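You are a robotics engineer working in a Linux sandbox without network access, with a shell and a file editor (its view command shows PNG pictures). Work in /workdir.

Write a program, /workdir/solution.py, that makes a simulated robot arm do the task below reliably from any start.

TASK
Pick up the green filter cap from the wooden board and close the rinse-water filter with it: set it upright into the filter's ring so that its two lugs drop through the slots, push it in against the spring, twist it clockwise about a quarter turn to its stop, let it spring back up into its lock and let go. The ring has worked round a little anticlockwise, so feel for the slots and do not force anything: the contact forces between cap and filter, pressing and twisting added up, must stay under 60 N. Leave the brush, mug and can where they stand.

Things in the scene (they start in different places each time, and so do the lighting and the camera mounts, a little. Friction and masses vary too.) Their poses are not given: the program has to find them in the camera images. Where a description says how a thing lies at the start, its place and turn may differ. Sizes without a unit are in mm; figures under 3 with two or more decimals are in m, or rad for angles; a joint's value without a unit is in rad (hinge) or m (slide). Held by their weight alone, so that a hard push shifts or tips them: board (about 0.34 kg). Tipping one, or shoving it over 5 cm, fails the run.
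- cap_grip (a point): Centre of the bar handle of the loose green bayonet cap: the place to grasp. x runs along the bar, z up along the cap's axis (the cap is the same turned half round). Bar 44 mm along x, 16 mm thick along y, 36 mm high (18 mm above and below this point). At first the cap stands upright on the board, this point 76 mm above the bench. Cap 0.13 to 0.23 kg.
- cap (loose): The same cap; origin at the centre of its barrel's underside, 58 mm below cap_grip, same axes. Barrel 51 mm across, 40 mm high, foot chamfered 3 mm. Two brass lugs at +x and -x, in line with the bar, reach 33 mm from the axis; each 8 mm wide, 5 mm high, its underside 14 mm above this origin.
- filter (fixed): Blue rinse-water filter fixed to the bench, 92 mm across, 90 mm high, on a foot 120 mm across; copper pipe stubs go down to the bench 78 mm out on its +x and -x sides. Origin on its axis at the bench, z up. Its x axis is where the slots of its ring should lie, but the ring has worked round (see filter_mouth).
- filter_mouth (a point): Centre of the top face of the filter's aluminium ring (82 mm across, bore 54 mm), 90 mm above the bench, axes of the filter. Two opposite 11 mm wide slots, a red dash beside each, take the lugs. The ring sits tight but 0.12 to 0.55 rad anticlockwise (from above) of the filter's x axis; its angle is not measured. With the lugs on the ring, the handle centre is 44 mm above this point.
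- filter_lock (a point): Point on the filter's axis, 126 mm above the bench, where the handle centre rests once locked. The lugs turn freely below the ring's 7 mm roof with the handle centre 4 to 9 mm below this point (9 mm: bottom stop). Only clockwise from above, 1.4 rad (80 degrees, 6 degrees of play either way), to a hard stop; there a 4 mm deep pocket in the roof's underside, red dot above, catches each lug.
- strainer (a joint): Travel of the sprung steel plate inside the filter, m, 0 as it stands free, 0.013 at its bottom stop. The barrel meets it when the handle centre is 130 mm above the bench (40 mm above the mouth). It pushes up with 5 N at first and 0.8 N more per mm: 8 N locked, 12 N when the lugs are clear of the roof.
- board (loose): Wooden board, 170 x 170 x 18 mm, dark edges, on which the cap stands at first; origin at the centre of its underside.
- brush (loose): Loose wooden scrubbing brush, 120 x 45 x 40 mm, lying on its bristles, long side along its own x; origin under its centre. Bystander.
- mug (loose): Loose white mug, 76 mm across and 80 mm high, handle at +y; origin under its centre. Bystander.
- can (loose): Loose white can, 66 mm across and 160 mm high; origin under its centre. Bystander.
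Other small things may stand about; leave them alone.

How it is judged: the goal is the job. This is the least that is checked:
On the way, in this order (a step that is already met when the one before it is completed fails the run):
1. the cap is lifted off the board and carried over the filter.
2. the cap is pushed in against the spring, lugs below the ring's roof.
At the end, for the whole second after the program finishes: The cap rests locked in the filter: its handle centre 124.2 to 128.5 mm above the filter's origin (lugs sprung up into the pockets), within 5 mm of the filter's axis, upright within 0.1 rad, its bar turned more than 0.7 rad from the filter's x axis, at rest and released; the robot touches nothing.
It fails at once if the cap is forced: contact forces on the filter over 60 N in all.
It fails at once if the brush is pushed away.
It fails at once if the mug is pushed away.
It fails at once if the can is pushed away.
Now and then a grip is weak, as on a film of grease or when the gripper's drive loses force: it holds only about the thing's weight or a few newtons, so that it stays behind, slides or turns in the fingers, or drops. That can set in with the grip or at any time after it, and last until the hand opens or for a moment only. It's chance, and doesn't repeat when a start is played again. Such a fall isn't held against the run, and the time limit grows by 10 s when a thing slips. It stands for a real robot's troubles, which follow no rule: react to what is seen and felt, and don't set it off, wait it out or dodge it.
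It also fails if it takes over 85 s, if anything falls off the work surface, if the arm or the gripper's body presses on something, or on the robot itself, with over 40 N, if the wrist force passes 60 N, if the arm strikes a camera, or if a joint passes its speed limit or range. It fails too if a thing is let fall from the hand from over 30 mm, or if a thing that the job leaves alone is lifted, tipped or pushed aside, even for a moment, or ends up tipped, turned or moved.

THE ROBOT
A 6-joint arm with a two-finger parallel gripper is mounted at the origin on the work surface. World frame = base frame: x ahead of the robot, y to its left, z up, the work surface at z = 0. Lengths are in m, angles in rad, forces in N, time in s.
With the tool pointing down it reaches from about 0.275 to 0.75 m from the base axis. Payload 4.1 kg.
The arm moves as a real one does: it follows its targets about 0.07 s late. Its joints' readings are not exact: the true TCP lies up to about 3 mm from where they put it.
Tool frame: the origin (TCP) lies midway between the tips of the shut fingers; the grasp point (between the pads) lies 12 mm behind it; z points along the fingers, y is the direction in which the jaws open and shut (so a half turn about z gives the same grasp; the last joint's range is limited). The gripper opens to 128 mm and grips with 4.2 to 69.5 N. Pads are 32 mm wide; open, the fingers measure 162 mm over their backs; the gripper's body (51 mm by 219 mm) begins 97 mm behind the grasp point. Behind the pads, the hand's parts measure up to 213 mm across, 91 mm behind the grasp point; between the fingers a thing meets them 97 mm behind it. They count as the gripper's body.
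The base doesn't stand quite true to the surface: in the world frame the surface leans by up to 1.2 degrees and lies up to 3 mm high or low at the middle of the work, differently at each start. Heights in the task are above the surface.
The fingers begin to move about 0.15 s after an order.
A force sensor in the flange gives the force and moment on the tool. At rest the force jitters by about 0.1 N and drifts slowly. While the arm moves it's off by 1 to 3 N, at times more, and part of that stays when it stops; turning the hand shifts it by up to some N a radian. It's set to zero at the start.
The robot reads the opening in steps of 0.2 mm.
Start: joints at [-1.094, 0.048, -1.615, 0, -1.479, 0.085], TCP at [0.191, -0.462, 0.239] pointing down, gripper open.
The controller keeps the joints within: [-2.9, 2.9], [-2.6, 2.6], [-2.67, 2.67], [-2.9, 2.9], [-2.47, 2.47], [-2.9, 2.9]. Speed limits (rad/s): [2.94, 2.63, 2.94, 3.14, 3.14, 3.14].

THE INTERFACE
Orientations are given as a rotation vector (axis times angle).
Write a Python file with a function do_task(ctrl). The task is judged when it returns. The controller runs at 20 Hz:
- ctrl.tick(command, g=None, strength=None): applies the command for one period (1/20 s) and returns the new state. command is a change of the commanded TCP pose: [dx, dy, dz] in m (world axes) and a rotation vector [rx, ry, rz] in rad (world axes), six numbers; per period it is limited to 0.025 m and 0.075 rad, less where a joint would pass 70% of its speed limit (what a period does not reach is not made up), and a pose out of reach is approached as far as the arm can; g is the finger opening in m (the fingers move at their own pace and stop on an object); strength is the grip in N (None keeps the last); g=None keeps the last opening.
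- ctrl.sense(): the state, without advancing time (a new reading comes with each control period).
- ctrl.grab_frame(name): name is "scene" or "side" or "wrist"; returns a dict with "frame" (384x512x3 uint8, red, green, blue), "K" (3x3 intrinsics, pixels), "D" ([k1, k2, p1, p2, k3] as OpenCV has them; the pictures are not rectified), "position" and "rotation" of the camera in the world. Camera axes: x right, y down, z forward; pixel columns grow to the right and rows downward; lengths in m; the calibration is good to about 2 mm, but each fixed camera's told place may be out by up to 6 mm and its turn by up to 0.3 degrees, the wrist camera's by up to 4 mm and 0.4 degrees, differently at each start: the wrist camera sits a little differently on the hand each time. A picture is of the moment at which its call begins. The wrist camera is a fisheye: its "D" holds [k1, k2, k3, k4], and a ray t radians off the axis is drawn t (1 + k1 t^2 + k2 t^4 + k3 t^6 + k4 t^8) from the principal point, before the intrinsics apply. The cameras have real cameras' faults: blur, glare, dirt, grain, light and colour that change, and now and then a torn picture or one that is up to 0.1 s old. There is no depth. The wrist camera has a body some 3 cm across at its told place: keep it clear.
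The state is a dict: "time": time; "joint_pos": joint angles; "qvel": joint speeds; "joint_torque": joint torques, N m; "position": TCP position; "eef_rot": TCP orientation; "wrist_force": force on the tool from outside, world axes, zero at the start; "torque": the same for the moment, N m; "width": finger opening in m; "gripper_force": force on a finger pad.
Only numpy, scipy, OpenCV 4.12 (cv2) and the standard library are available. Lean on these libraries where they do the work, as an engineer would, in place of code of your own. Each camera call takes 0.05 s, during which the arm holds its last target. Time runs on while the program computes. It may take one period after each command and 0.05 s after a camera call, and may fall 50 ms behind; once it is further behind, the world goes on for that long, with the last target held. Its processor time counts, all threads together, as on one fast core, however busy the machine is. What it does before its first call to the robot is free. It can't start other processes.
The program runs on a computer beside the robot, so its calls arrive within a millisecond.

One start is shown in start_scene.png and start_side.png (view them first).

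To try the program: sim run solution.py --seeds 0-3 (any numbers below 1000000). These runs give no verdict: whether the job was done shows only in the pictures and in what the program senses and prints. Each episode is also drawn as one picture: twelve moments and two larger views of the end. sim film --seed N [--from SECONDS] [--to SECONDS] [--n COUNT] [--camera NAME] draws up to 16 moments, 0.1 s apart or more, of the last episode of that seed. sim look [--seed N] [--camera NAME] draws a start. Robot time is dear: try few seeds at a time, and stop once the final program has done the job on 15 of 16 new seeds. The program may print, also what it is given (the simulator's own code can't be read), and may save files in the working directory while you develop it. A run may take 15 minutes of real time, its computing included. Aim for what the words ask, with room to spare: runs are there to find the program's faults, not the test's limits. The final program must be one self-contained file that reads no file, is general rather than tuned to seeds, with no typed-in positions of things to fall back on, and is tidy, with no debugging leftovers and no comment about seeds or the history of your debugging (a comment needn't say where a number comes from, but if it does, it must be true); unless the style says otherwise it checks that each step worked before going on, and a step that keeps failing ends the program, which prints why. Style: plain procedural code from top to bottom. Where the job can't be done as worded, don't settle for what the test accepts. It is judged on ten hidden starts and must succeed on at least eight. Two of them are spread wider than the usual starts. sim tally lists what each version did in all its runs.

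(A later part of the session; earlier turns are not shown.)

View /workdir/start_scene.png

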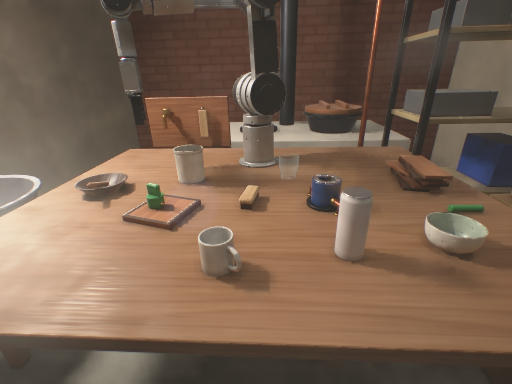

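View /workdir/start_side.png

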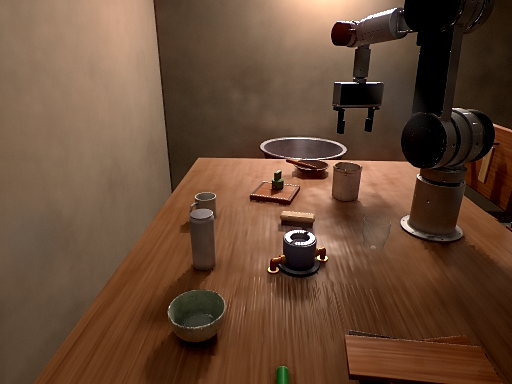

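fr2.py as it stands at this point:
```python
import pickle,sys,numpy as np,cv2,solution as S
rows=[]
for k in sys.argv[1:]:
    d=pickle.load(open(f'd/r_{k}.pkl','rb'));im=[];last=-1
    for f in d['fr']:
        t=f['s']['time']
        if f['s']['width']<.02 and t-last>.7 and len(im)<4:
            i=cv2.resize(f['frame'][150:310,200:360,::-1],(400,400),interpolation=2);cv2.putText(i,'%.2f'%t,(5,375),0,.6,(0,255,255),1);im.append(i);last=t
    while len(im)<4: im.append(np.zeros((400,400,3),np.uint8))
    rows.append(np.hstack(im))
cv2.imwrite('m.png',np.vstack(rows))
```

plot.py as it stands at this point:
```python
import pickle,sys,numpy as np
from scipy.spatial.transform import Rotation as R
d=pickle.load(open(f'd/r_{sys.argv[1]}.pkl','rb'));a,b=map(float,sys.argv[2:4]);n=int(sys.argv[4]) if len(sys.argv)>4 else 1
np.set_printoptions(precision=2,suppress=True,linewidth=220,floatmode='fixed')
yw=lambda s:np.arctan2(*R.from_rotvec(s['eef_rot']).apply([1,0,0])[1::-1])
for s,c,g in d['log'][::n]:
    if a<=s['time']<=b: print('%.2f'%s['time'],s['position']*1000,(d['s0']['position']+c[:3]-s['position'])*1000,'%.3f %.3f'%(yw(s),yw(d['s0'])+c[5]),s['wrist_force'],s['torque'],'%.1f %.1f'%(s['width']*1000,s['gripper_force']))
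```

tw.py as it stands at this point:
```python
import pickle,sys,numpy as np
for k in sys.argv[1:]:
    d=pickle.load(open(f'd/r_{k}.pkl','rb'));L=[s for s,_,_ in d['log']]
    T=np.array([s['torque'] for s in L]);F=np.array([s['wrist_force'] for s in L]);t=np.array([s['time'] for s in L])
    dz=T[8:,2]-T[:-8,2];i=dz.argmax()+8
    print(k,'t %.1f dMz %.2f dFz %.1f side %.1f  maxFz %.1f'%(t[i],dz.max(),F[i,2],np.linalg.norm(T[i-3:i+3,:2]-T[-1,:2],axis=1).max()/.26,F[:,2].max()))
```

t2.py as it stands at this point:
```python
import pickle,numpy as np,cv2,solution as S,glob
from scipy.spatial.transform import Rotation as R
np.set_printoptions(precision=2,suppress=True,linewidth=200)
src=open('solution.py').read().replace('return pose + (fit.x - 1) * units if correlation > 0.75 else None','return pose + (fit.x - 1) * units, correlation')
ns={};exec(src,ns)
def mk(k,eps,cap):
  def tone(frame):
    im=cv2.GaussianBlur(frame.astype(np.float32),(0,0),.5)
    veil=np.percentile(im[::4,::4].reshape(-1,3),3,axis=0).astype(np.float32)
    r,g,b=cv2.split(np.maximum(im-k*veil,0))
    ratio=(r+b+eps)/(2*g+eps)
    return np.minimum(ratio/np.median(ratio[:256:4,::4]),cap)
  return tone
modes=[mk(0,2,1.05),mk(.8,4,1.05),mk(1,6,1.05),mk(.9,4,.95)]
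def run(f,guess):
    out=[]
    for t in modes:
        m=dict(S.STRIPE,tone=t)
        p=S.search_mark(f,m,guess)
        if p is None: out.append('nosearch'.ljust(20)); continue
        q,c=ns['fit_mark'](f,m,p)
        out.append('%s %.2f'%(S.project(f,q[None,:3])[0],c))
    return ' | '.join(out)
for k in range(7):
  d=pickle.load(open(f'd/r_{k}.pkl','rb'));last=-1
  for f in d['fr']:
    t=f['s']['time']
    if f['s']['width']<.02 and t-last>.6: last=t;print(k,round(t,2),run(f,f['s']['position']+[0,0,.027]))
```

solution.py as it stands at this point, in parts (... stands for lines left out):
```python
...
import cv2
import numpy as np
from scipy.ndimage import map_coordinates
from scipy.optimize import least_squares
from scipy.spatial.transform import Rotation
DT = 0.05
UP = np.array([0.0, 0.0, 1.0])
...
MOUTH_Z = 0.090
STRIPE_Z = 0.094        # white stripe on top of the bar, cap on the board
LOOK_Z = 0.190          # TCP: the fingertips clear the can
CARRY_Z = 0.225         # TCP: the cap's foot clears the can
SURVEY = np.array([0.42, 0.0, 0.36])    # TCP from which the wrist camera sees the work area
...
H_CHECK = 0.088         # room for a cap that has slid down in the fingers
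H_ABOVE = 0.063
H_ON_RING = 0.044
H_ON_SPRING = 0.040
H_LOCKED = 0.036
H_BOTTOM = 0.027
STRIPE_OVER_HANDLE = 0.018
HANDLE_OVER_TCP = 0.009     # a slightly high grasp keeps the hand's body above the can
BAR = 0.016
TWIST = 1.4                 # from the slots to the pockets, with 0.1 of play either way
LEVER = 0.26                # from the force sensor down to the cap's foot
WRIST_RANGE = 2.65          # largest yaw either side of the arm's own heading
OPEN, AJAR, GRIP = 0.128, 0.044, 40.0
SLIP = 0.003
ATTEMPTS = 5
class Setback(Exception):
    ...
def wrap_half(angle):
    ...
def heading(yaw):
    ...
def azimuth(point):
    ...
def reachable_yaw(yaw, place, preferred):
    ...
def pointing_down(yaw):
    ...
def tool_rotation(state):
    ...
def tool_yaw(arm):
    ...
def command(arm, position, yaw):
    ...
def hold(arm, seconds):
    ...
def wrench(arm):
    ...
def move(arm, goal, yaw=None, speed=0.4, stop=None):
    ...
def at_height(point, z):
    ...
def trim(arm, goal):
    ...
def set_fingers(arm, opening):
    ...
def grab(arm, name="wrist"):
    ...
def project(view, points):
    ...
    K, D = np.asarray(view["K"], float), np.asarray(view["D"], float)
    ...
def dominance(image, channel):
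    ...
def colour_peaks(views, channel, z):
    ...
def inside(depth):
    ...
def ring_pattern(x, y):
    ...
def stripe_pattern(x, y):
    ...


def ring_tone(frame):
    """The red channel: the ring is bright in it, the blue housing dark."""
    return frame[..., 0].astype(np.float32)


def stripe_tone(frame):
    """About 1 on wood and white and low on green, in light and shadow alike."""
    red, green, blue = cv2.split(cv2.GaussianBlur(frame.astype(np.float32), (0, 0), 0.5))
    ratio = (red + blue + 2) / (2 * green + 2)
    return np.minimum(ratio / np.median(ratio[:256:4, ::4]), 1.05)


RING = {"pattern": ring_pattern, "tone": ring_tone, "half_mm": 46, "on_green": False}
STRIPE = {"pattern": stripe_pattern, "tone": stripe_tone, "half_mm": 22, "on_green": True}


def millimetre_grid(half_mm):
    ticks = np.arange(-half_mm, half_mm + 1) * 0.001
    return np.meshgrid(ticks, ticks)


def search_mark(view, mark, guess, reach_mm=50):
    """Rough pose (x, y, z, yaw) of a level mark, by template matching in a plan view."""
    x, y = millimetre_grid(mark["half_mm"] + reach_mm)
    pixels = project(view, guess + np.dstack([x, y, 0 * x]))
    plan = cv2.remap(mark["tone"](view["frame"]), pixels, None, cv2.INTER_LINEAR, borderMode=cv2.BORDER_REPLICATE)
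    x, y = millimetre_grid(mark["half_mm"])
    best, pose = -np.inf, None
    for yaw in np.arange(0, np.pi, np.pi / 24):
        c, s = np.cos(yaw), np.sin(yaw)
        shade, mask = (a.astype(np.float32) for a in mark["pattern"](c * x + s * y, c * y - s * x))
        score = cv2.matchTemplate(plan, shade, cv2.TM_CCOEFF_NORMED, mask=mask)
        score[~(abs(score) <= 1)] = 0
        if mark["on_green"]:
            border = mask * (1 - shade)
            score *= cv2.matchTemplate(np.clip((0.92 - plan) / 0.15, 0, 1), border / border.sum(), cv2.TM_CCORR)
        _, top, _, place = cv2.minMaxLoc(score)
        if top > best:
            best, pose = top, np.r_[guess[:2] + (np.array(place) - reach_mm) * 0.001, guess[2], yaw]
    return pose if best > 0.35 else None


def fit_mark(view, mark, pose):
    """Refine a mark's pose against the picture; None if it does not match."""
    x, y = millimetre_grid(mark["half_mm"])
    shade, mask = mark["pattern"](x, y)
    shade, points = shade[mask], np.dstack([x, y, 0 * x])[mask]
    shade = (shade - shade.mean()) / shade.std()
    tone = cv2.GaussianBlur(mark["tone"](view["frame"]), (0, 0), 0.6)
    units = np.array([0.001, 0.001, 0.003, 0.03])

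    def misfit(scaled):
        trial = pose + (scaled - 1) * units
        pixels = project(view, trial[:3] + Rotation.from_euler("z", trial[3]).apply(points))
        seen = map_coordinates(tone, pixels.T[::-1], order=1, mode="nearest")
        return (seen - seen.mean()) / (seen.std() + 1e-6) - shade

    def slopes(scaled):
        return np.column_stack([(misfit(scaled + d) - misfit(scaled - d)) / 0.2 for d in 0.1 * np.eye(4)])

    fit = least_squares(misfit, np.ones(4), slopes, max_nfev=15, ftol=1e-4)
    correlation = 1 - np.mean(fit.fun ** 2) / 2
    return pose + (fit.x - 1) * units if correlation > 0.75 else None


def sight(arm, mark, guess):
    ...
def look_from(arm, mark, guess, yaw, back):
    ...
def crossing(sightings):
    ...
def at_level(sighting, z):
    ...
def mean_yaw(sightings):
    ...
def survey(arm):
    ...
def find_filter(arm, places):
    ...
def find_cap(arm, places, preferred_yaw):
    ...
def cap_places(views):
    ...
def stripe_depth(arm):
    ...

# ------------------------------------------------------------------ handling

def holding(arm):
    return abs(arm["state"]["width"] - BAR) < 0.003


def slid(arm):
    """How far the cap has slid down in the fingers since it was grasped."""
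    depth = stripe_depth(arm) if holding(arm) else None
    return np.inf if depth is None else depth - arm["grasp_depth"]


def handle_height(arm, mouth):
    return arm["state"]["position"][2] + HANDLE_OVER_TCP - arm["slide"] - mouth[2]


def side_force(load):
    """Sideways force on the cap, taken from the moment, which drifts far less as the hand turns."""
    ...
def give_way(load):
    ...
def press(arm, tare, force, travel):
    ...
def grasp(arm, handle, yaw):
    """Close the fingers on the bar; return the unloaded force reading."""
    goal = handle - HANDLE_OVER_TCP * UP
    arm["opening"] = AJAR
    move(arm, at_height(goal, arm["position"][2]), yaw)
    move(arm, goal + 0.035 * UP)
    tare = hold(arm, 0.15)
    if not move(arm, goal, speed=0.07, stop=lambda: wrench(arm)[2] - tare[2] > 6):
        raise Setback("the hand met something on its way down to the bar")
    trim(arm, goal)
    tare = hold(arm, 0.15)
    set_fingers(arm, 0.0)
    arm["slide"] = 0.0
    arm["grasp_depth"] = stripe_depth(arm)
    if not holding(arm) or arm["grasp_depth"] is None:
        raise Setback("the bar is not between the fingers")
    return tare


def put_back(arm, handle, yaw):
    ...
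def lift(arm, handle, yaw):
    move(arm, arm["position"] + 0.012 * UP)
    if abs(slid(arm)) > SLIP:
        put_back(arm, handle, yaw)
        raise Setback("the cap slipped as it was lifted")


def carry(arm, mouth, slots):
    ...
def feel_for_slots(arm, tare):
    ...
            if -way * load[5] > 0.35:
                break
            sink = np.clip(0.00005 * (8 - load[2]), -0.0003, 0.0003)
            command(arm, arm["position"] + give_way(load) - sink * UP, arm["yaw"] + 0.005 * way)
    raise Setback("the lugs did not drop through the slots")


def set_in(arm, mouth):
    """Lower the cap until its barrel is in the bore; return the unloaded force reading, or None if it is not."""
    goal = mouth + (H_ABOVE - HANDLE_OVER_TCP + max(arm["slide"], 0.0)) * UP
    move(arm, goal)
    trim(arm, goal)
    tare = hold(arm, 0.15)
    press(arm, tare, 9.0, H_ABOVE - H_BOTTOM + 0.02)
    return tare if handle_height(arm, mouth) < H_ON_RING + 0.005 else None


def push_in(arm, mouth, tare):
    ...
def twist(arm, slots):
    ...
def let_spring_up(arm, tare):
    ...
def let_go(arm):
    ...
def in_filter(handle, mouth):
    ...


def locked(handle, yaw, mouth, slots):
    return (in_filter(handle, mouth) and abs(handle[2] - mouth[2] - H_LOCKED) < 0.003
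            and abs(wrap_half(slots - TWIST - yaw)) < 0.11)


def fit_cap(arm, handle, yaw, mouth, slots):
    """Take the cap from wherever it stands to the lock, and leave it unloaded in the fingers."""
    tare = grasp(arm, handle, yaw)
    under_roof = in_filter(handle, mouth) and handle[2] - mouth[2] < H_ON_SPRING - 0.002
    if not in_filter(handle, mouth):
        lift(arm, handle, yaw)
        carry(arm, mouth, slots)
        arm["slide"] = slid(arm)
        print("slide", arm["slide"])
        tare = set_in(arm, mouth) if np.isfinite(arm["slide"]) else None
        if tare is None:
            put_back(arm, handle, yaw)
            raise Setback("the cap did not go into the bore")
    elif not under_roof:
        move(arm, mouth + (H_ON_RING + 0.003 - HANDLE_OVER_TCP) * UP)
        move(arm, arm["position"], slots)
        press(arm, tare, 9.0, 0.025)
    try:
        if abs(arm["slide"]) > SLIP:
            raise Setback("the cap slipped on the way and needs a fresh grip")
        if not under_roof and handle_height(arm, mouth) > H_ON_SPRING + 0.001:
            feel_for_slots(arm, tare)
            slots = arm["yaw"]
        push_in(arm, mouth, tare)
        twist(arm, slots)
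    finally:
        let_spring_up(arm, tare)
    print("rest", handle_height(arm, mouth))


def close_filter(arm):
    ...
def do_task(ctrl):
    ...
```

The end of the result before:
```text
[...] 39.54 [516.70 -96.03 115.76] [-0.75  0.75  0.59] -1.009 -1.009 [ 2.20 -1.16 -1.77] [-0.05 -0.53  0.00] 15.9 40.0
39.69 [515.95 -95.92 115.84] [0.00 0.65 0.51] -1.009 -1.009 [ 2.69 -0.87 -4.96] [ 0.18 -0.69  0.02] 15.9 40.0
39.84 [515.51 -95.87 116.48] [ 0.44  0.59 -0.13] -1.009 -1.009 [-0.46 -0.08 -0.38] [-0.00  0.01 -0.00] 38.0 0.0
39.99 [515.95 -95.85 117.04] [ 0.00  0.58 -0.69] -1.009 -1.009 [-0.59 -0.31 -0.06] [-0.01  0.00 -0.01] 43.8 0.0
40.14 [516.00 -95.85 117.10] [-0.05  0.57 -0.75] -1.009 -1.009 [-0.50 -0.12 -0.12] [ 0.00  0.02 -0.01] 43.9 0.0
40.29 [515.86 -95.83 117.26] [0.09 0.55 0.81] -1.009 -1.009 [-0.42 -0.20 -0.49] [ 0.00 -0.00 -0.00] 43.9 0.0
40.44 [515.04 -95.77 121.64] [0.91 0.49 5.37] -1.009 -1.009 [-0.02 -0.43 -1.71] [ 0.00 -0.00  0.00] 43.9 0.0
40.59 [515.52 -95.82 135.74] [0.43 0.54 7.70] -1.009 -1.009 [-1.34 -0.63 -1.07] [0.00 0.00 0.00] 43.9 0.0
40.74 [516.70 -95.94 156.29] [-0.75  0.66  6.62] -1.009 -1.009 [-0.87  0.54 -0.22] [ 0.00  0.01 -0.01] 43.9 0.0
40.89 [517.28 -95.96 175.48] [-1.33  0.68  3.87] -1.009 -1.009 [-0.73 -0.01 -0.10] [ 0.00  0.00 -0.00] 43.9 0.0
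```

```bash
cd /workdir; python3 fr2.py 2 5 3
```

View /workdir/m.png

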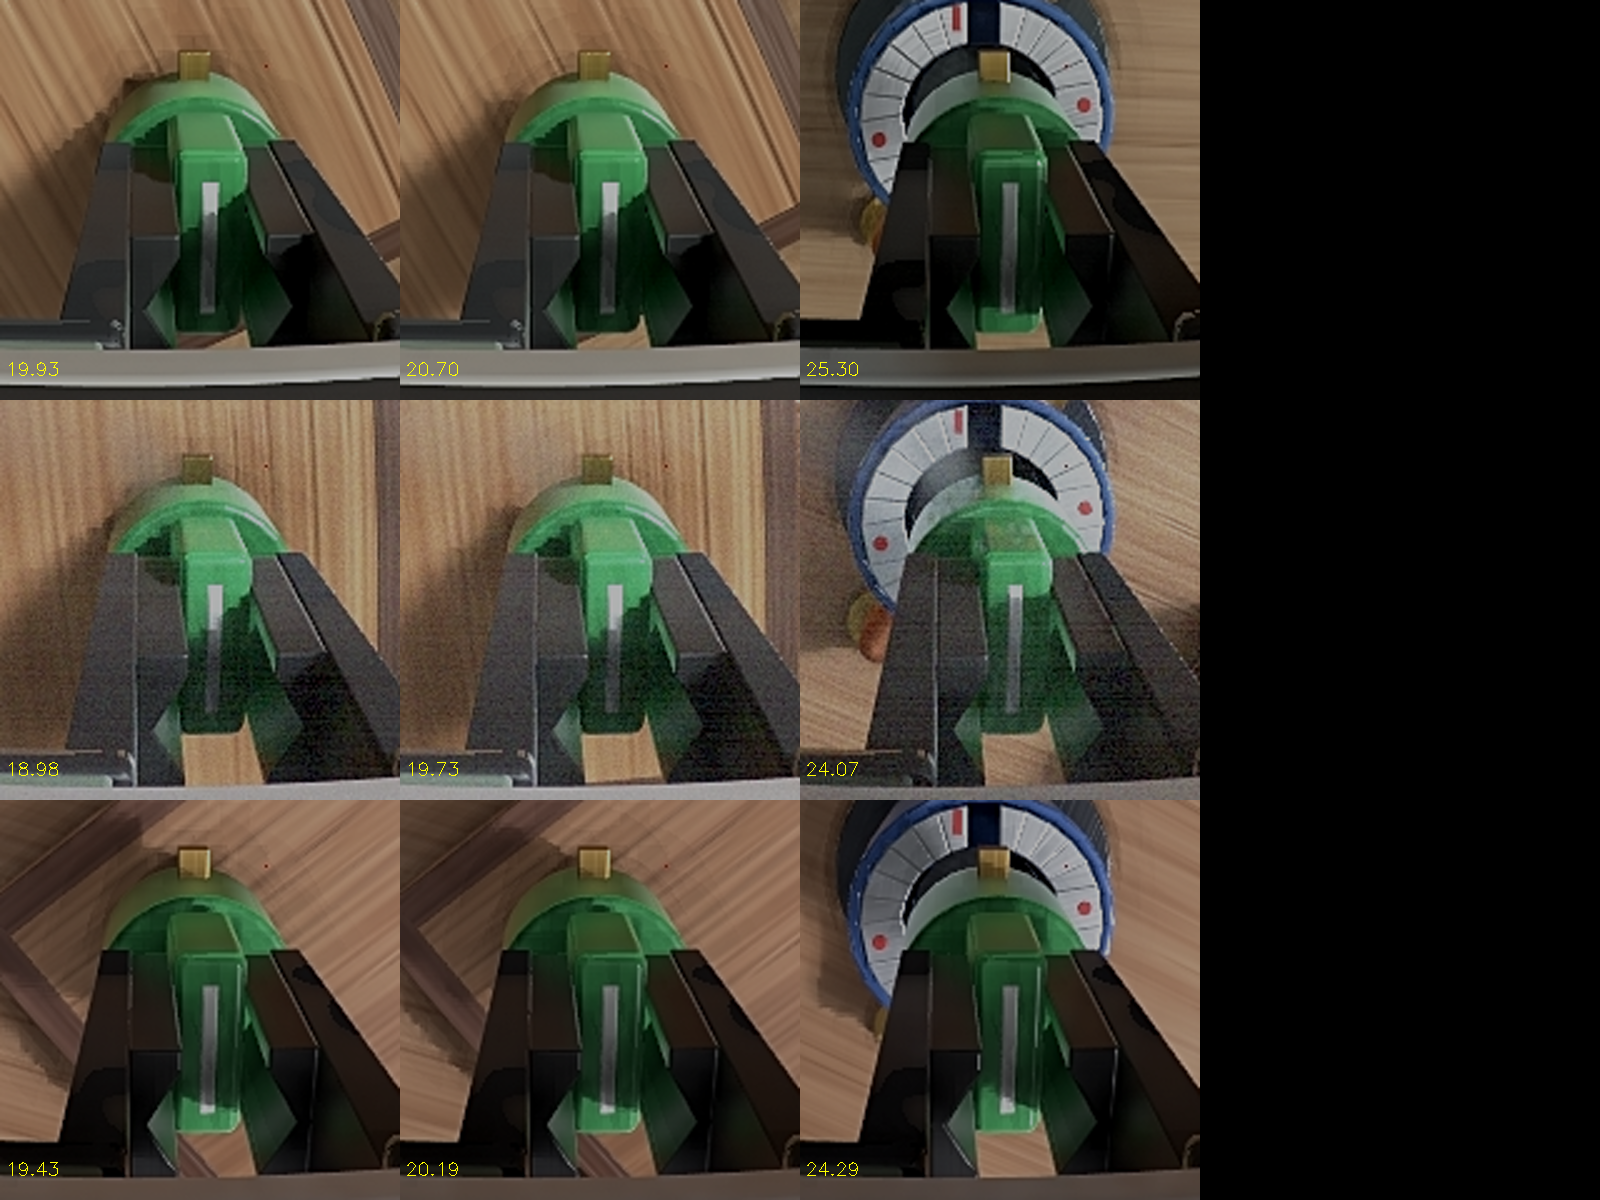

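```bash
cd /workdir; sed -i 's/ratio=(r+b+eps)\/(2\*g+eps)/ratio=(r+b)\/(2*g+eps)/; s/^modes=.*/modes=[mk(0,4,1.05),mk(.6,6,1.05),mk(.8,6,1.05),mk(.9,10,1.)]/' t2.py; python3 t2.py
```

```text
0 17.81 [277.58 251.6 ] 0.92 | [277.63 251.57] 0.91 | [277.65 251.55] 0.90 | [277.68 251.51] 0.90
0 18.51 [277.56 251.57] 0.92 | [277.61 251.52] 0.91 | [277.63 251.53] 0.90 | [277.66 251.59] 0.90
0 22.71 [277.52 251.72] 0.90 | [277.54 251.68] 0.88 | [277.57 251.49] 0.86 | [277.63 251.47] 0.85
1 19.81 [284.18 254.32] 0.75 | [283.89 253.66] 0.92 | [283.92 253.7 ] 0.86 | [283.62 253.76] 0.77
1 28.82 [284.16 254.01] 0.76 | [283.77 253.4 ] 0.92 | [283.9  253.53] 0.84 | [283.57 253.57] 0.76
1 37.87 [284.1  253.93] 0.74 | [283.78 253.42] 0.92 | [283.88 253.49] 0.86 | [283.53 253.59] 0.78
1 47.09 [284.2  254.13] 0.75 | [283.86 253.63] 0.92 | [283.92 253.67] 0.86 | [283.58 253.67] 0.78
1 56.23 [284.13 253.89] 0.74 | [283.79 253.53] 0.92 | [283.89 253.49] 0.87 | [283.54 253.58] 0.78
2 19.93 [283.07 248.24] 0.85 | [283.06 248.67] 0.77 | [283.02 248.6 ] 0.77 | [283.02 248.57] 0.74
2 20.7 [283.11 248.11] 0.83 | [283.05 248.59] 0.75 | [283.03 248.51] 0.74 | [283.03 248.52] 0.67
2 25.3 [283.18 248.28] 0.88 | [283.17 248.05] 0.84 | [283.17 248.03] 0.83 | [283.18 247.96] 0.82
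3 19.43 [283.05 249.2 ] 0.94 | [282.95 248.96] 0.90 | [282.92 248.88] 0.88 | [282.91 248.91] 0.87
3 20.19 [283.06 249.17] 0.94 | [282.95 248.89] 0.90 | [282.93 248.88] 0.88 | [282.93 248.87] 0.86
3 24.29 [282.97 249.25] 0.93 | [282.9  249.04] 0.90 | [282.87 248.96] 0.88 | [282.87 248.9 ] 0.87
4 19.81 [284.75 243.72] 0.93 | [284.78 243.69] 0.93 | [284.79 243.68] 0.93 | [284.81 243.68] 0.92
4 20.56 [284.76 243.71] 0.93 | [284.79 243.68] 0.93 | [284.79 243.66] 0.93 | [284.8  243.67] 0.92
4 24.87 [284.1  239.57] 0.85 | [284.04 239.51] 0.83 | [284.02 239.48] 0.82 | [284.   239.46] 0.81
4 39.72 [285.13 244.28] 0.84 | [285.06 244.28] 0.82 | [285.04 244.26] 0.81 | [285.01 244.27] 0.80
5 18.98 [285.1  249.13] 0.89 | [284.84 249.64] 0.77 | [284.9 249.7] 0.75 | [285.04 249.15] 0.70
5 19.73 [285.   249.11] 0.92 | [284.78 249.95] 0.79 | [285.08 249.03] 0.76 | [285.06 247.03] 0.73
5 24.07 [285.23 248.98] 0.89 | [285.09 248.57] 0.87 | [285.03 248.54] 0.84 | [285.   248.82] 0.82
6 20.57 [281.25 250.56] 0.95 | [281.23 250.44] 0.90 | [281.24 250.59] 0.86 | [281.25 250.71] 0.84
6 21.32 [281.24 250.47] 0.95 | [281.22 250.47] 0.90 | [281.23 250.61] 0.86 | [281.25 250.69] 0.84
6 26.23 [280.16 246.17] 0.94 | [280.22 246.09] 0.86 | [280.23 246.16] 0.84 | [280.19 246.26] 0.81
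6 41.26 [281.18 249.96] 0.94 | [281.27 249.95] 0.87 | [281.31 250.04] 0.83 | [281.31 250.08] 0.81
```

```bash
cd /workdir; cat > ed.py <<'E'
s=open('solution.py').read()
def rep(a,b):
    global s
    assert s.count(a)==1,a
    s=s.replace(a,b)
def between(a,b,new):
    global s
    i=s.index(a);j=s.index(b,i) if b else len(s)
    s=s[:i]+new+s[j:]
def save(): open('solution.py','w').write(s); open('dbg.py','w').write(s+open('wrap.txt').read())
E
python3 - <<'E'
from ed import *
between('def stripe_tone','RING = {','''def stripe_tone(frame):
    """About 1 on wood and white and low on green, in light, shadow and glare alike."""
    image = cv2.GaussianBlur(frame.astype(np.float32), (0, 0), 0.5)
    veil = np.percentile(image[::4, ::4], 3, axis=(0, 1)).astype(np.float32)
    red, green, blue = cv2.split(np.maximum(image - 0.35 * veil, 0))
    ratio = (red + blue) / (2 * green + 4)
    return np.minimum(ratio / np.median(ratio[:256:4, ::4]), 1.05)


def greenness(frame):
    """1 where the picture is clearly greener than the bench, 0 elsewhere."""
    red, green, blue = cv2.split(cv2.GaussianBlur(frame.astype(np.float32), (0, 0), 0.7))
    ratio = (red + blue + 2) / (2 * green + 2)
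    return np.clip((0.94 - ratio / np.median(ratio[:256:4, ::4])) / 0.15, 0, 1)


''')
rep('''    x, y = millimetre_grid(mark["half_mm"])
    best''','''    green = cv2.remap(greenness(view["frame"]), pixels, None, cv2.INTER_LINEAR)
    x, y = millimetre_grid(mark["half_mm"])
    best''')
rep('np.clip((0.92 - plan) / 0.15, 0, 1), border','green, border')
rep('best > 0.35','best > 0.3')
rep('correlation > 0.75','correlation > 0.68')
between('def slid','def handle_height','''def slid(arm):
    """How far the cap has slid down in the fingers since it was grasped; 0 if the camera cannot tell."""
    depth = stripe_depth(arm)
    return 0.0 if depth is None or arm["grasp_depth"] is None else depth - arm["grasp_depth"]


''')
rep('''    arm["slide"] = 0.0
    arm["grasp_depth"] = stripe_depth(arm)
    if not holding(arm) or arm["grasp_depth"] is None:
        raise Setback("the bar is not between the fingers")
''','''    if not holding(arm):
        raise Setback("the bar is not between the fingers")
    arm.update(slide=0.0, grasp_depth=stripe_depth(arm))
    if arm["grasp_depth"] is None: print("NO STRIPE")
''')
rep('if abs(slid(arm)) > SLIP:','if not holding(arm) or abs(slid(arm)) > SLIP:')
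rep('set_in(arm, mouth) if np.isfinite(arm["slide"]) else None','set_in(arm, mouth)')
rep('''    under_roof = in_filter(handle, mouth) and handle[2] - mouth[2] < H_ON_SPRING - 0.002
''','''    lugs_in = in_filter(handle, mouth) and handle[2] - mouth[2] < (H_ON_SPRING + H_ON_RING) / 2
''')
rep('elif not under_roof','elif not lugs_in')
rep('if not under_roof and','if not lugs_in and')
between('    return (in_filter(handle, mouth) and abs','def fit_cap','''    return (in_filter(handle, mouth) and H_LOCKED - 0.003 < handle[2] - mouth[2] < H_ON_SPRING
            and -0.1 < wrap_half(slots - TWIST - yaw) < 0.13)


''')
save()
E
sim run dbg.py --seeds 2,8-14
```

```text
seed 2: ran (59.48 s, 0.63 s of it while the program computed)
  peaks (forces smoothed over 0.04 s; joint_speed as a share of its limit): {'wrist_N': 21.56, 'joint_speed': 0.51}
  printed:
    LOG 9
    mouth [0.544  0.2623 0.0936] -0.0009244219352915195 [ 0.0034 -0.0004  0.    ]
    cap [ 0.4546 -0.2211  0.0724] -0.2757591861826896 15.875
    24.2 s: the cap slipped as it was lifted
    seen [-0.0898 -0.4845 -0.0211] 0.2743960700436989
    cap [ 0.4541 -0.2222  0.0725] -0.27532049197899044 28.825
    slide 0.0002058484578782993
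    bottom 0.02765254903407309
    turned 1.4976841121713724
    rest 0.03658461193828802
    seen [-0.0007 -0.0009  0.0367] 1.467429514501984
    The cap is locked in the filter.
seed 8: ran (46.91 s, 0.46 s of it while the program computed)
  peaks (forces smoothed over 0.04 s; joint_speed as a share of its limit): {'wrist_N': 23.08, 'joint_speed': 0.59}
  printed:
    LOG 7
    mouth [0.4128 0.1956 0.0927] 0.4913307119941652 [0.0016 0.0015 0.    ]
    cap [ 0.5149 -0.258   0.0794] 0.2718205789965391 15.2083
    slide 7.678397420662897e-06
    bottom 0.017705486089706998
    turned 1.485184112171373
    rest 0.026850604267787848
    seen [-0.0003 -0.0006  0.0363] 1.4549342742544151
    The cap is locked in the filter.
seed 9: ran (44.78 s, 0.43 s of it while the program computed)
  peaks (forces smoothed over 0.04 s; joint_speed as a share of its limit): {'wrist_N': 23.15, 'joint_speed': 0.46}
  printed:
    LOG 10
    mouth [ 0.5509 -0.0959  0.093 ] 0.7578366870344512 [-0.0004 -0.0012 -0.    ]
    cap [0.4983 0.163  0.0771] 0.7260007417136606 15.0333
    slide 0.0006226853208066985
    bottom 0.02615070854506435
    turned 1.4951841121713727
    rest 0.035042591223453406
    seen [-0.0001 -0.0002  0.0359] 1.4570845850282217
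    The cap is locked in the filter.
seed 10: ran (59.25 s, 0.5 s of it while the program computed)
  peaks (forces smoothed over 0.04 s; joint_speed as a share of its limit): {'wrist_N': 22.77, 'joint_speed': 0.51}
  printed:
    LOG 8
    mouth [0.6742 0.1969 0.092 ] 0.09911845120777107 [0.0025 0.0037 0.    ]
    cap [ 0.5981 -0.2995  0.0755] 0.590542207611303 15.6667
    23.9 s: the cap slipped as it was lifted
    seen [-0.0761 -0.4966 -0.0166] -0.4996967997341135
    cap [ 0.5981 -0.2997  0.0754] 0.5988152509418846 28.525
    slide 0.0005453116907715716
    bottom 0.027271814775100697
    turned 1.5026841121713725
    rest 0.0363378092096632
    seen [-0.0001 -0.0008  0.0365] 1.467902299419193
    The cap is locked in the filter.
seed 11: ran (47.05 s, 0.4 s of it while the program computed)
  peaks (forces smoothed over 0.04 s; joint_speed as a share of its limit): {'wrist_N': 21.06, 'joint_speed': 0.55}
  printed:
    LOG 11
    mouth [0.3849 0.2891 0.0847] 2.9087710161423304 [ 0.0035 -0.0014  0.    ]
    cap [ 0.3924 -0.2057  0.0742] 2.1363499407919804 16.55
    slide -0.00030374865304735876
    bottom 0.028185850840293958
    turned 1.5001841121713706
    rest 0.037258611363584895
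    seen [-0.0009 -0.      0.0353] 1.4645515372316664
    The cap is locked in the filter.
seed 12: ran (48.39 s, 0.54 s of it while the program computed)
  peaks (forces smoothed over 0.04 s; joint_speed as a share of its limit): {'wrist_N': 22.55, 'joint_speed': 0.47}
  printed:
    LOG 12
    mouth [ 0.5765 -0.2851  0.0986] -0.08793549721741428 [-0.0007  0.0015  0.    ]
    cap [0.4468 0.3081 0.0774] -0.29449234945640557 17.3667
    slide 0.0004895710400904529
    bottom 0.02704369413071611
    turned 1.4976841121713727
    rest 0.036045384612513665
    seen [-0.0014  0.001   0.0358] 1.463081552706188
    The cap is locked in the filter.
seed 13: ran (46.92 s, 0.32 s of it while the program computed)
  peaks (forces smoothed over 0.04 s; joint_speed as a share of its limit): {'wrist_N': 19.1, 'joint_speed': 0.46}
  printed:
    LOG 13
    mouth [ 0.4907 -0.2724  0.0931] 0.07349259577906764 [-0.0001 -0.0019 -0.    ]
    cap [0.5741 0.2906 0.0809] 1.3192956679464838 16.2
    slide -0.0007639463332707319
    bottom 0.027947064853998463
    turned 1.502684112171372
    rest 0.0368898306460006
    seen [-0.0001 -0.0001  0.0366] 1.4642093069780886
    The cap is locked in the filter.
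seed 14: ran (46.14 s, 0.39 s of it while the program computed)
  peaks (forces smoothed over 0.04 s; joint_speed as a share of its limit): {'wrist_N': 19.0, 'joint_speed': 0.53}
  printed:
    LOG 14
    mouth [ 0.6077 -0.0903  0.093 ] 0.7978880474125731 [0.0019 0.0001 0.    ]
    cap [0.6519 0.2308 0.0764] -0.31451578906096755 16.1833
    slide 0.0006025278859665695
    bottom 0.026290339631755588
    turned 1.5001841121713726
    rest 0.0352107995600805
    seen [-0.0011  0.0002  0.0358] 1.4618518106530811
    The cap is locked in the filter.
seed 2 drawn, picture: /workdir/pics/film_22_2.png
seed 8 drawn, picture: /workdir/pics/film_22_8.png
seed 9 drawn, picture: /workdir/pics/film_22_9.png
seed 10 drawn, picture: /workdir/pics/film_22_10.png
seed 11 drawn, picture: /workdir/pics/film_22_11.png
seed 12 drawn, picture: /workdir/pics/film_22_12.png
seed 13 drawn, picture: /workdir/pics/film_22_13.png
seed 14 drawn, picture: /workdir/pics/film_22_14.png
8 run
```

```bash
cd /workdir; python3 fr2.py 9 8 7; python3 plot.py 9 19.4 24.4 3; echo; python3 plot.py 8 19.2 24 3; echo; python3 plot.py 7 27.5 34 4; python3 tw.py 7 8 9 10 11 12 13 14
```

View /workdir/m.png

```text
19.45 [ 454.39 -221.24   64.16] [-0.08  0.75 -0.76] -0.276 -0.276 [ 0.25  1.94 -0.09] [-0.01 -0.00 -0.00] 43.9 0.0
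19.60 [ 454.47 -221.09   64.17] [-0.15  0.61 -0.77] -0.276 -0.276 [-0.10  1.99 -0.13] [-0.01  0.00  0.00] 31.0 0.0
19.75 [ 454.52 -221.07   64.20] [-0.20  0.58 -0.80] -0.276 -0.276 [-1.01  0.68  3.05] [-0.20  0.24  0.00] 15.9 39.9
20.07 [ 454.52 -221.01   64.17] [-0.20  0.52 -0.71] -0.276 -0.276 [0.22 1.97 0.51] [ 0.09 -0.02 -0.02] 15.9 9.4
20.23 [ 454.31 -220.91   64.34] [0.01 0.42 1.58] -0.276 -0.276 [ 0.62  2.15 -1.74] [ 0.03 -0.07 -0.01] 15.9 9.4
20.38 [ 453.60 -220.64   68.30] [0.72 0.16 2.94] -0.276 -0.276 [ 0.15  1.29 -2.19] [-0.06  0.04  0.01] 15.9 9.4
20.52 [ 455.09 -221.21   75.13] [-0.77  0.72 -0.16] -0.276 -0.276 [-0.26  1.71 -1.51] [ 0.13 -0.03 -0.01] 15.9 9.4
20.77 [ 455.31 -221.31   77.11] [-0.99  0.83 -1.71] -0.276 -0.276 [0.00 1.41 0.33] [-0.03 -0.02 -0.00] 15.9 9.4
20.93 [ 455.01 -221.18   76.57] [-0.69  0.69 -1.17] -0.276 -0.276 [0.09 1.36 0.58] [-0.04 -0.04 -0.00] 15.9 9.4
21.07 [ 454.52 -220.99   76.00] [-0.20  0.51 -1.20] -0.276 -0.276 [0.50 1.62 0.48] [-0.10 -0.04 -0.01] 15.9 9.4
21.23 [ 454.22 -220.89   75.22] [ 0.09  0.41 -1.02] -0.276 -0.276 [-0.46  1.15  0.76] [-0.12  0.01 -0.01] 15.9 9.4
21.38 [ 454.32 -220.92   74.55] [ 0.00  0.43 -0.95] -0.276 -0.276 [-0.04  1.57  0.56] [-0.07  0.02 -0.00] 15.9 9.4
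21.52 [ 454.41 -220.97   73.98] [-0.10  0.48 -0.98] -0.276 -0.276 [-0.13  1.40  0.78] [-0.05  0.02 -0.01] 15.9 9.4
21.68 [ 454.48 -220.98   73.39] [-0.16  0.50 -0.99] -0.276 -0.276 [0.08 1.34 0.98] [-0.02  0.02 -0.00] 15.9 9.4
21.82 [ 454.51 -220.99   72.78] [-0.19  0.50 -0.98] -0.276 -0.276 [0.28 1.12 0.94] [ 0.01  0.00 -0.00] 15.9 9.4
21.98 [ 454.50 -220.99   72.17] [-0.18  0.50 -0.97] -0.276 -0.276 [0.32 0.88 1.06] [ 0.02 -0.00 -0.00] 15.9 9.4
22.12 [ 454.52 -220.99   71.59] [-0.20  0.51 -0.99] -0.276 -0.276 [0.45 1.28 1.09] [ 0.06 -0.01 -0.01] 15.9 9.4
22.27 [ 454.52 -220.98   70.97] [-0.20  0.50 -0.97] -0.276 -0.276 [0.30 1.40 1.47] [ 0.07 -0.02 -0.01] 15.9 9.4
22.43 [ 454.52 -220.98   70.38] [-0.20  0.50 -0.99] -0.276 -0.276 [0.22 1.22 0.87] [ 0.11 -0.02 -0.01] 15.9 9.4
22.57 [ 454.51 -221.00   69.77] [-0.19  0.52 -0.97] -0.276 -0.276 [0.25 0.95 0.87] [ 0.13 -0.04 -0.01] 15.9 9.4
22.73 [ 454.54 -220.97   69.17] [-0.22  0.48 -0.98] -0.276 -0.276 [-0.06  1.03  1.12] [ 0.05 -0.01 -0.01] 15.9 9.4
22.88 [ 454.54 -220.96   68.58] [-0.22  0.48 -0.98] -0.276 -0.276 [-0.03  1.31  0.96] [ 0.05 -0.01  0.00] 15.9 9.4
23.02 [ 454.54 -220.97   67.98] [-0.22  0.48 -0.98] -0.276 -0.276 [0.01 1.36 1.43] [ 0.07 -0.02 -0.01] 15.9 9.4
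23.18 [ 454.53 -220.96   67.38] [-0.21  0.48 -0.98] -0.276 -0.276 [-0.03  1.37  1.33] [ 0.07 -0.02 -0.00] 15.9 9.4
23.32 [ 454.51 -220.96   66.76] [-0.19  0.48 -0.96] -0.276 -0.276 [-0.16  1.48  1.30] [ 0.08 -0.02 -0.02] 15.9 9.4
23.48 [ 454.51 -220.96   66.17] [-0.19  0.47 -0.97] -0.276 -0.276 [-0.33  1.38  1.61] [ 0.08 -0.03 -0.00] 15.9 9.4
23.62 [ 454.54 -220.97   65.58] [-0.22  0.48 -0.98] -0.276 -0.276 [-0.13  1.61  1.37] [ 0.10 -0.03 -0.02] 15.9 9.4
23.77 [ 454.52 -220.95   64.97] [-0.20  0.47 -0.97] -0.276 -0.276 [-0.15  1.59  1.64] [ 0.11 -0.03 -0.02] 15.9 9.4
23.93 [ 454.53 -220.96   64.38] [-0.21  0.48 -0.98] -0.276 -0.276 [-0.35  1.47  1.73] [ 0.09 -0.02 -0.02] 15.9 9.4
24.07 [ 454.54 -220.96   63.78] [-0.22  0.48 -0.98] -0.276 -0.276 [0.08 1.67 1.84] [ 0.11 -0.06 -0.01] 15.9 9.4
24.23 [ 454.53 -220.96   63.18] [-0.21  0.47 -0.78] -0.276 -0.276 [0.43 1.78 1.91] [ 0.12 -0.04 -0.00] 15.9 9.4
24.38 [ 454.45 -220.94   62.99] [-0.13  0.45 -0.59] -0.276 -0.276 [0.38 1.27 0.87] [-0.02  0.01  0.01] 20.5 0.0

19.22 [ 598.05 -299.49   67.23] [-0.14  0.58 -0.78] 0.591 0.591 [ 1.62 -3.17 -0.02] [0.06 0.03 0.06] 43.9 0.0
19.37 [ 598.06 -299.42   67.22] [-0.16  0.51 -0.77] 0.591 0.591 [ 1.78 -3.13  0.14] [0.06 0.04 0.09] 21.0 0.0
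19.52 [ 598.13 -299.42   67.28] [-0.22  0.51 -0.83] 0.591 0.591 [ 1.71 -3.33  4.08] [0.09 0.09 0.07] 15.9 39.8
19.82 [ 598.10 -299.39   67.25] [-0.19  0.48 -0.37] 0.591 0.591 [ 1.67 -2.90  0.78] [0.19 0.11 0.07] 15.9 9.0
19.98 [ 597.53 -299.15   67.91] [0.38 0.24 2.70] 0.591 0.591 [ 1.60 -3.78 -0.94] [0.03 0.00 0.06] 15.9 9.0
20.12 [ 597.60 -299.17   73.48] [0.31 0.26 2.45] 0.591 0.591 [ 2.08 -2.43 -1.25] [0.12 0.10 0.10] 15.9 9.0
20.27 [ 598.85 -299.73   79.60] [-0.95  0.82 -1.21] 0.590 0.591 [ 2.39 -2.48 -0.68] [0.12 0.09 0.10] 15.9 9.0
20.52 [ 598.88 -299.72   80.30] [-0.97  0.81 -1.85] 0.590 0.591 [ 2.26 -3.57  0.87] [-0.03 -0.03  0.09] 15.9 9.0
20.68 [ 598.57 -299.60   79.70] [-0.66  0.69 -1.45] 0.590 0.591 [ 2.19 -3.37  0.66] [-0.06 -0.08  0.08] 15.9 9.0
20.82 [ 597.98 -299.35   78.82] [-0.07  0.44 -1.17] 0.590 0.591 [ 2.54 -3.88  0.69] [-0.02 -0.05  0.09] 15.9 9.0
20.98 [ 597.81 -299.27   78.01] [ 0.10  0.36 -0.96] 0.590 0.591 [ 2.31 -3.69  0.69] [0.04 0.01 0.09] 15.9 9.0
21.12 [ 597.87 -299.29   77.39] [ 0.04  0.38 -0.94] 0.590 0.591 [ 1.61 -3.10  0.96] [0.12 0.08 0.08] 15.9 9.0
21.27 [ 597.94 -299.29   76.80] [-0.04  0.38 -0.95] 0.591 0.591 [ 1.68 -3.17  1.07] [0.18 0.15 0.10] 15.9 9.0
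21.43 [ 598.01 -299.27   76.20] [-0.11  0.36 -0.95] 0.591 0.591 [ 1.60 -2.86  0.68] [0.25 0.16 0.09] 15.9 9.0
21.57 [ 598.05 -299.27   75.58] [-0.16  0.38 -0.93] 0.591 0.591 [ 1.72 -2.81  0.88] [0.25 0.17 0.09] 15.9 9.0
21.73 [ 598.08 -299.30   75.01] [-0.21  0.43 -0.96] 0.591 0.591 [ 1.78 -2.98  0.77] [0.24 0.16 0.09] 15.9 9.0
21.88 [ 598.06 -299.30   74.43] [-0.20  0.44 -0.98] 0.591 0.591 [ 1.70 -2.67  0.92] [0.25 0.17 0.09] 15.9 9.0
22.02 [ 598.09 -299.30   73.84] [-0.23  0.47 -0.99] 0.591 0.591 [ 1.68 -2.94  0.69] [0.26 0.16 0.08] 15.9 9.0
22.18 [ 598.08 -299.29   73.25] [-0.24  0.48 -1.00] 0.591 0.591 [ 1.94 -3.18  0.98] [0.25 0.15 0.09] 15.9 9.0
22.32 [ 598.07 -299.29   72.64] [-0.23  0.48 -0.99] 0.591 0.591 [ 1.67 -2.96  1.19] [0.23 0.15 0.08] 15.9 9.0
22.48 [ 598.07 -299.27   72.03] [-0.23  0.47 -0.98] 0.591 0.591 [ 1.75 -2.84  1.15] [0.22 0.17 0.10] 15.9 9.0
22.62 [ 598.06 -299.28   71.43] [-0.23  0.48 -0.99] 0.591 0.591 [ 1.84 -2.84  1.33] [0.22 0.17 0.10] 15.9 9.0
22.77 [ 598.06 -299.29   70.84] [-0.23  0.50 -0.99] 0.591 0.591 [ 1.97 -2.73  0.78] [0.22 0.13 0.09] 15.9 9.0
22.93 [ 598.05 -299.29   70.23] [-0.23  0.49 -0.99] 0.591 0.591 [ 1.55 -2.82  1.09] [0.21 0.13 0.08] 15.9 9.0
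23.07 [ 598.05 -299.29   69.64] [-0.22  0.49 -0.99] 0.591 0.591 [ 1.70 -2.58  1.31] [0.19 0.15 0.08] 15.9 9.0
23.23 [ 598.04 -299.29   69.03] [-0.21  0.49 -0.98] 0.591 0.591 [ 1.66 -2.62  1.09] [0.20 0.14 0.08] 15.9 9.0
23.38 [ 598.06 -299.27   68.44] [-0.23  0.48 -0.99] 0.591 0.591 [ 1.56 -2.82  0.93] [0.18 0.13 0.09] 15.9 9.0
23.52 [ 598.03 -299.27   67.82] [-0.21  0.48 -0.97] 0.591 0.591 [ 1.45 -2.80  0.96] [0.21 0.13 0.09] 15.9 9.0
23.68 [ 598.03 -299.27   67.22] [-0.21  0.47 -0.97] 0.591 0.591 [ 1.92 -2.78  0.97] [0.21 0.13 0.09] 15.9 9.0
23.82 [ 598.05 -299.28   66.64] [-0.22  0.48 -0.99] 0.591 0.591 [ 1.91 -2.79  0.55] [0.20 0.14 0.10] 15.9 9.0
23.98 [ 598.04 -299.27   66.11] [-0.21  0.48 -0.66] 0.591 0.591 [ 2.05 -2.75  0.90] [0.13 0.10 0.09] 15.9 9.0

27.66 [412.80 195.58 133.58] [-0.20  0.48 -1.30] 0.491 0.491 [ 9.23  2.69 -1.03] [ 0.01  0.01 -0.07] 15.9 30.1
27.86 [412.80 195.61 131.79] [-0.20  0.45 -1.30] 0.491 0.491 [ 9.15  2.56 -1.09] [-0.02  0.01 -0.07] 15.9 30.1
28.06 [412.79 195.59 129.97] [-0.19  0.47 -1.29] 0.491 0.491 [ 9.16  2.63 -1.24] [ 0.00  0.01 -0.07] 15.9 30.1
28.26 [412.79 195.60 128.18] [-0.19  0.46 -1.30] 0.491 0.491 [ 8.94  2.70 -1.11] [-0.00 -0.00 -0.07] 15.9 30.1
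28.46 [412.80 195.59 126.39] [-0.20  0.47 -1.31] 0.491 0.491 [ 8.89  2.36 -1.06] [-0.01  0.01 -0.05] 15.9 30.1
28.66 [412.80 195.60 124.64] [-0.20  0.46 -1.36] 0.491 0.491 [8.23 3.01 3.15] [ 0.05  0.15 -0.05] 15.9 30.1
28.86 [413.08 195.78 123.57] [-0.48  0.28 -1.42] 0.491 0.491 [8.56 3.09 3.13] [ 0.09  0.06 -0.06] 15.9 30.1
29.06 [412.95 195.70 122.27] [-0.35  0.36 -1.23] 0.491 0.491 [8.87 3.12 2.63] [ 0.16  0.03 -0.07] 15.9 30.1
29.26 [412.83 195.61 121.00] [-0.23  0.45 -1.12] 0.491 0.491 [8.68 3.20 2.74] [ 0.20  0.08 -0.06] 15.9 30.1
29.46 [412.79 195.60 119.82] [-0.19  0.46 -1.12] 0.491 0.491 [8.65 3.11 2.81] [ 0.17  0.08 -0.06] 15.9 30.1
29.66 [412.80 195.59 118.63] [-0.20  0.47 -1.11] 0.491 0.491 [8.71 2.95 3.01] [ 0.22  0.11 -0.06] 15.9 30.1
29.86 [412.78 195.60 117.49] [-0.18  0.46 -1.10] 0.491 0.491 [8.51 2.63 2.89] [ 0.20  0.10 -0.05] 15.9 30.1
30.06 [412.79 195.61 116.34] [-0.19  0.45 -1.09] 0.491 0.491 [8.70 2.84 3.32] [ 0.19  0.09 -0.05] 15.9 30.1
30.26 [412.79 195.60 115.26] [-0.19  0.46 -1.06] 0.491 0.491 [8.75 2.99 3.14] [ 0.17  0.10 -0.07] 15.9 30.1
30.46 [412.79 195.60 114.23] [-0.19  0.46 -1.06] 0.491 0.491 [8.74 3.21 4.08] [ 0.16  0.14 -0.06] 15.9 30.2
30.66 [412.80 195.61 113.39] [-0.20  0.45 -1.05] 0.491 0.491 [8.81 3.11 4.45] [ 0.15  0.19 -0.05] 15.9 30.2
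30.86 [412.81 195.61 112.60] [-0.21  0.45 -1.06] 0.491 0.491 [8.58 3.04 5.00] [ 0.12  0.24 -0.05] 15.9 30.2
31.06 [412.81 195.62 111.80] [-0.21  0.45 -1.07] 0.491 0.491 [8.32 3.07 5.41] [ 0.14  0.28 -0.07] 15.9 30.2
31.26 [412.80 195.60 111.04] [-0.20  0.46 -1.11] 0.491 0.491 [8.01 3.08 6.10] [ 0.12  0.33 -0.06] 15.9 30.2
31.46 [412.82 195.62 110.31] [-0.26  0.45 -1.18] 0.491 0.491 [7.88 2.77 6.76] [ 0.13  0.37 -0.05] 15.9 30.2
31.66 [412.81 195.61 109.55] [-0.30  0.48 -1.22] 0.491 0.491 [7.75 3.09 7.44] [ 0.14  0.41 -0.05] 15.9 30.2
31.86 [412.80 195.60 109.03] [-0.33  0.51 -1.10] 0.491 0.491 [8.23 2.92 7.75] [ 0.10  0.35 -0.06] 15.9 30.2
32.06 [412.84 195.62 107.93] [-0.43  0.48 -1.79] 0.491 0.491 [8.16 2.62 8.86] [-0.03  0.39 -0.08] 15.9 30.1
32.26 [412.85 195.62 106.11] [-0.48  0.48 -1.78] 0.491 0.491 [ 7.66  2.97 10.28] [ 0.00  0.44 -0.07] 15.9 30.3
32.46 [412.85 195.61 104.49] [-0.57  0.49 -1.80] 0.491 0.491 [ 7.05  2.55 11.27] [ 0.04  0.49 -0.04] 15.9 30.2
32.66 [412.84 195.62 103.12] [-0.69  0.50 -1.85] 0.491 0.491 [ 6.35  2.87 12.46] [ 0.07  0.53 -0.04] 15.9 30.3
32.86 [412.82 195.62 102.00] [-0.81  0.52 -1.83] 0.491 0.491 [ 7.19  1.93 13.03] [-0.07  0.45 -0.01] 15.9 30.2
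33.06 [412.86 195.65 101.39] [-0.95  0.45 -1.98] 0.491 0.491 [ 6.22  1.43 22.97] [-0.28  0.76 -0.04] 15.9 31.4
33.26 [412.88 195.65 101.41] [-1.18  0.38 -1.11] 0.491 0.491 [ 6.84  1.48 17.97] [-0.23  0.54 -0.03] 15.9 29.0
33.46 [412.82 195.65 101.74] [-1.12  0.38 -0.24] 0.491 0.491 [ 9.27  2.68 12.78] [ 0.05 -0.09 -0.03] 15.9 29.9
33.66 [412.80 195.63 102.82] [-1.10  0.40 -0.12] 0.491 0.491 [ 9.76  2.72 11.73] [ 0.04 -0.16 -0.03] 15.9 30.1
33.86 [412.79 195.63 103.62] [-1.09  0.40 -0.61] 0.491 0.491 [ 9.77  2.33 11.32] [-0.02 -0.11 -0.03] 15.9 30.1
7 t 39.5 dMz 0.17 dFz 9.6 side 2.3  maxFz 23.0
8 t 51.7 dMz 0.23 dFz 10.2 side 2.0  maxFz 23.7
9 t 51.8 dMz 0.22 dFz 10.3 side 1.3  maxFz 22.0
10 t 37.4 dMz 0.16 dFz 9.2 side 3.6  maxFz 23.6
11 t 39.6 dMz 0.19 dFz 12.6 side 2.8  maxFz 22.0
12 t 41.0 dMz 0.19 dFz 10.1 side 2.4  maxFz 23.5
13 t 39.5 dMz 0.26 dFz 10.2 side 1.0  maxFz 19.9
14 t 38.8 dMz 0.18 dFz 10.4 side 1.9  maxFz 19.2
```

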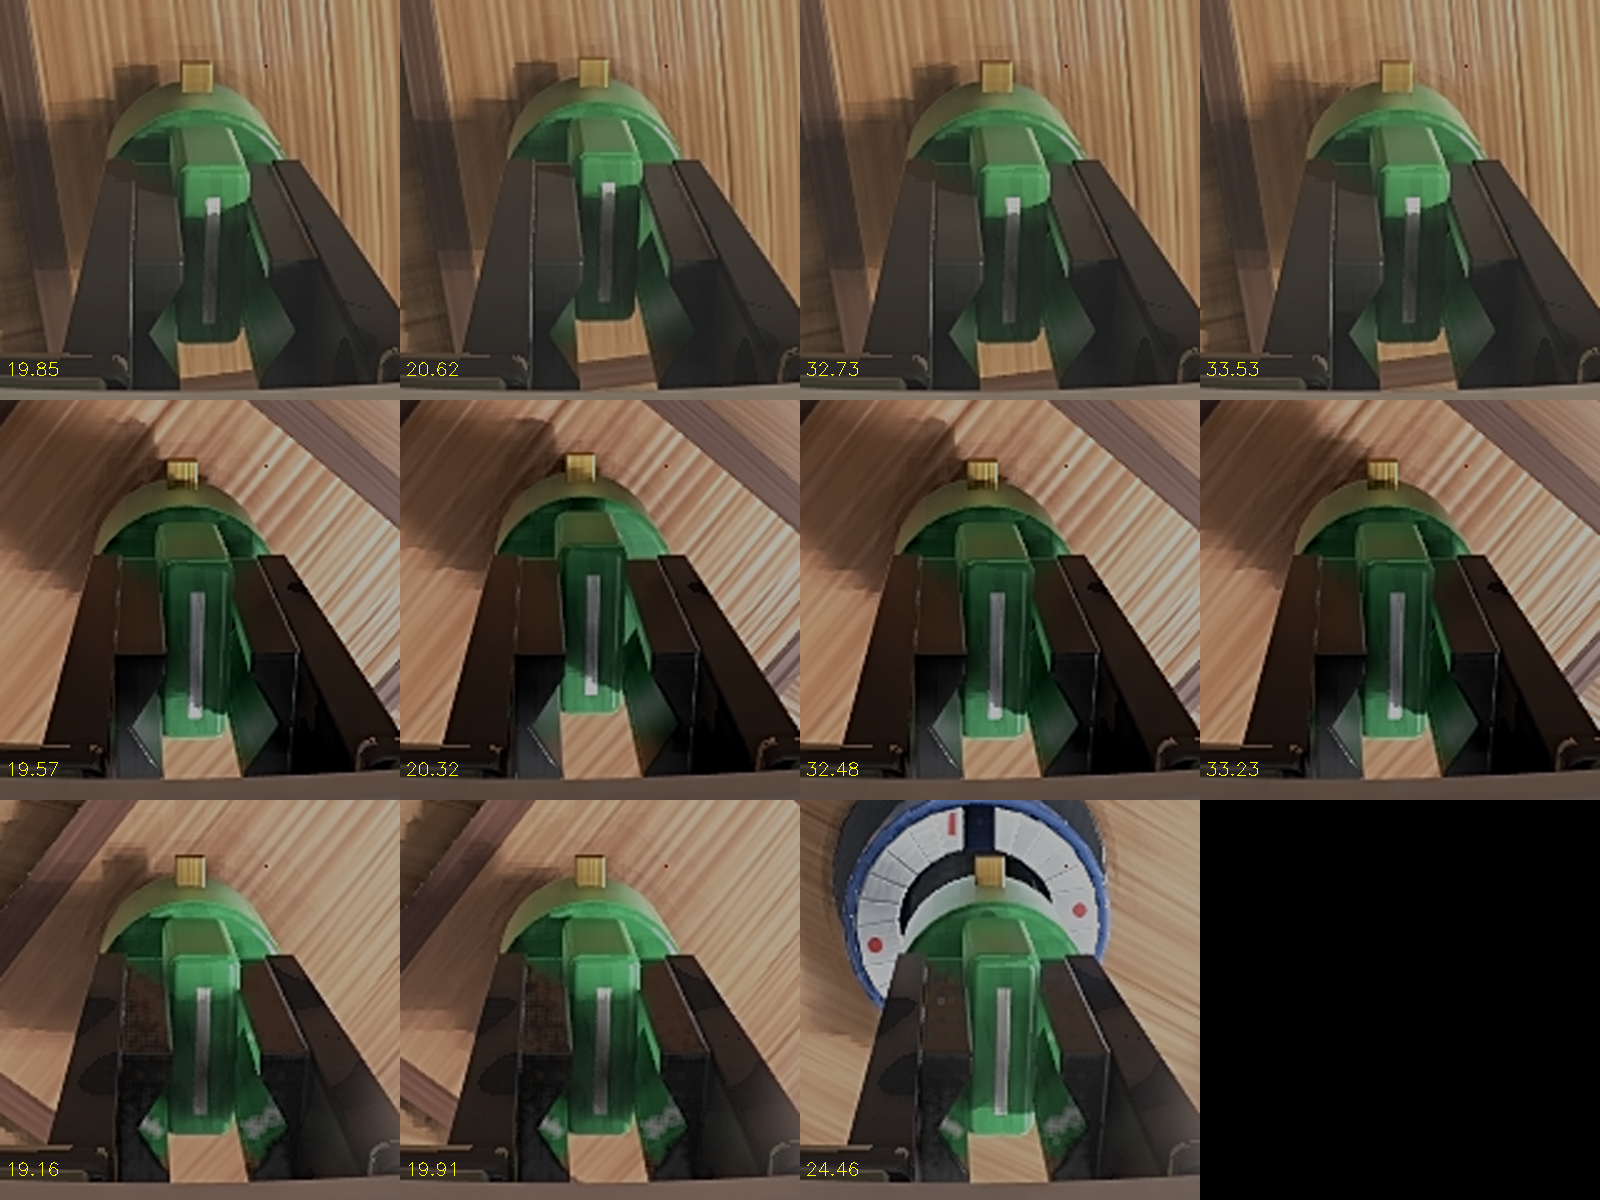

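```bash
cd /workdir; cat > gf.py <<'E'
import pickle,sys,numpy as np
for k in sys.argv[1:]:
    d=pickle.load(open(f'd/r_{k}.pkl','rb'));L=sorted([s for s,_,_ in d['log']]+[f['s'] for f in d['fr']],key=lambda s:s['time'])
    G={s['time']:g for s,_,g in d['log']}
    t0=None;out=[];prev=40;g=1
    for s in L:
        g=G.get(s['time'],g)
        if g>0 or s['width']>.017: t0=None;prev=40;continue
        if t0 is None: t0=s['time'];out.append('| grip %.1f:'%t0)
        if abs(s['gripper_force']-prev)>4: out.append('+%.2f %.0fN'%(s['time']-t0,s['gripper_force']));prev=s['gripper_force']
    print(k,*out)
E
python3 gf.py $(seq 1 14)
```

```text
1 | grip 19.7: | grip 28.7: | grip 37.7: | grip 46.9: | grip 56.1:
2 | grip 19.8:
3 | grip 19.3:
4 | grip 19.7: +1.11 16N +1.16 40N | grip 39.6:
5 | grip 18.8:
6 | grip 20.4: +1.30 19N +1.40 40N | grip 41.1:
7 | grip 19.0: +0.25 30N
8 | grip 19.4: +0.26 9N | grip 32.3:
9 | grip 19.7: +0.28 10N | grip 32.6:
10 | grip 18.8:
11 | grip 20.3:
12 | grip 21.2:
13 | grip 20.0:
14 | grip 20.0:
```

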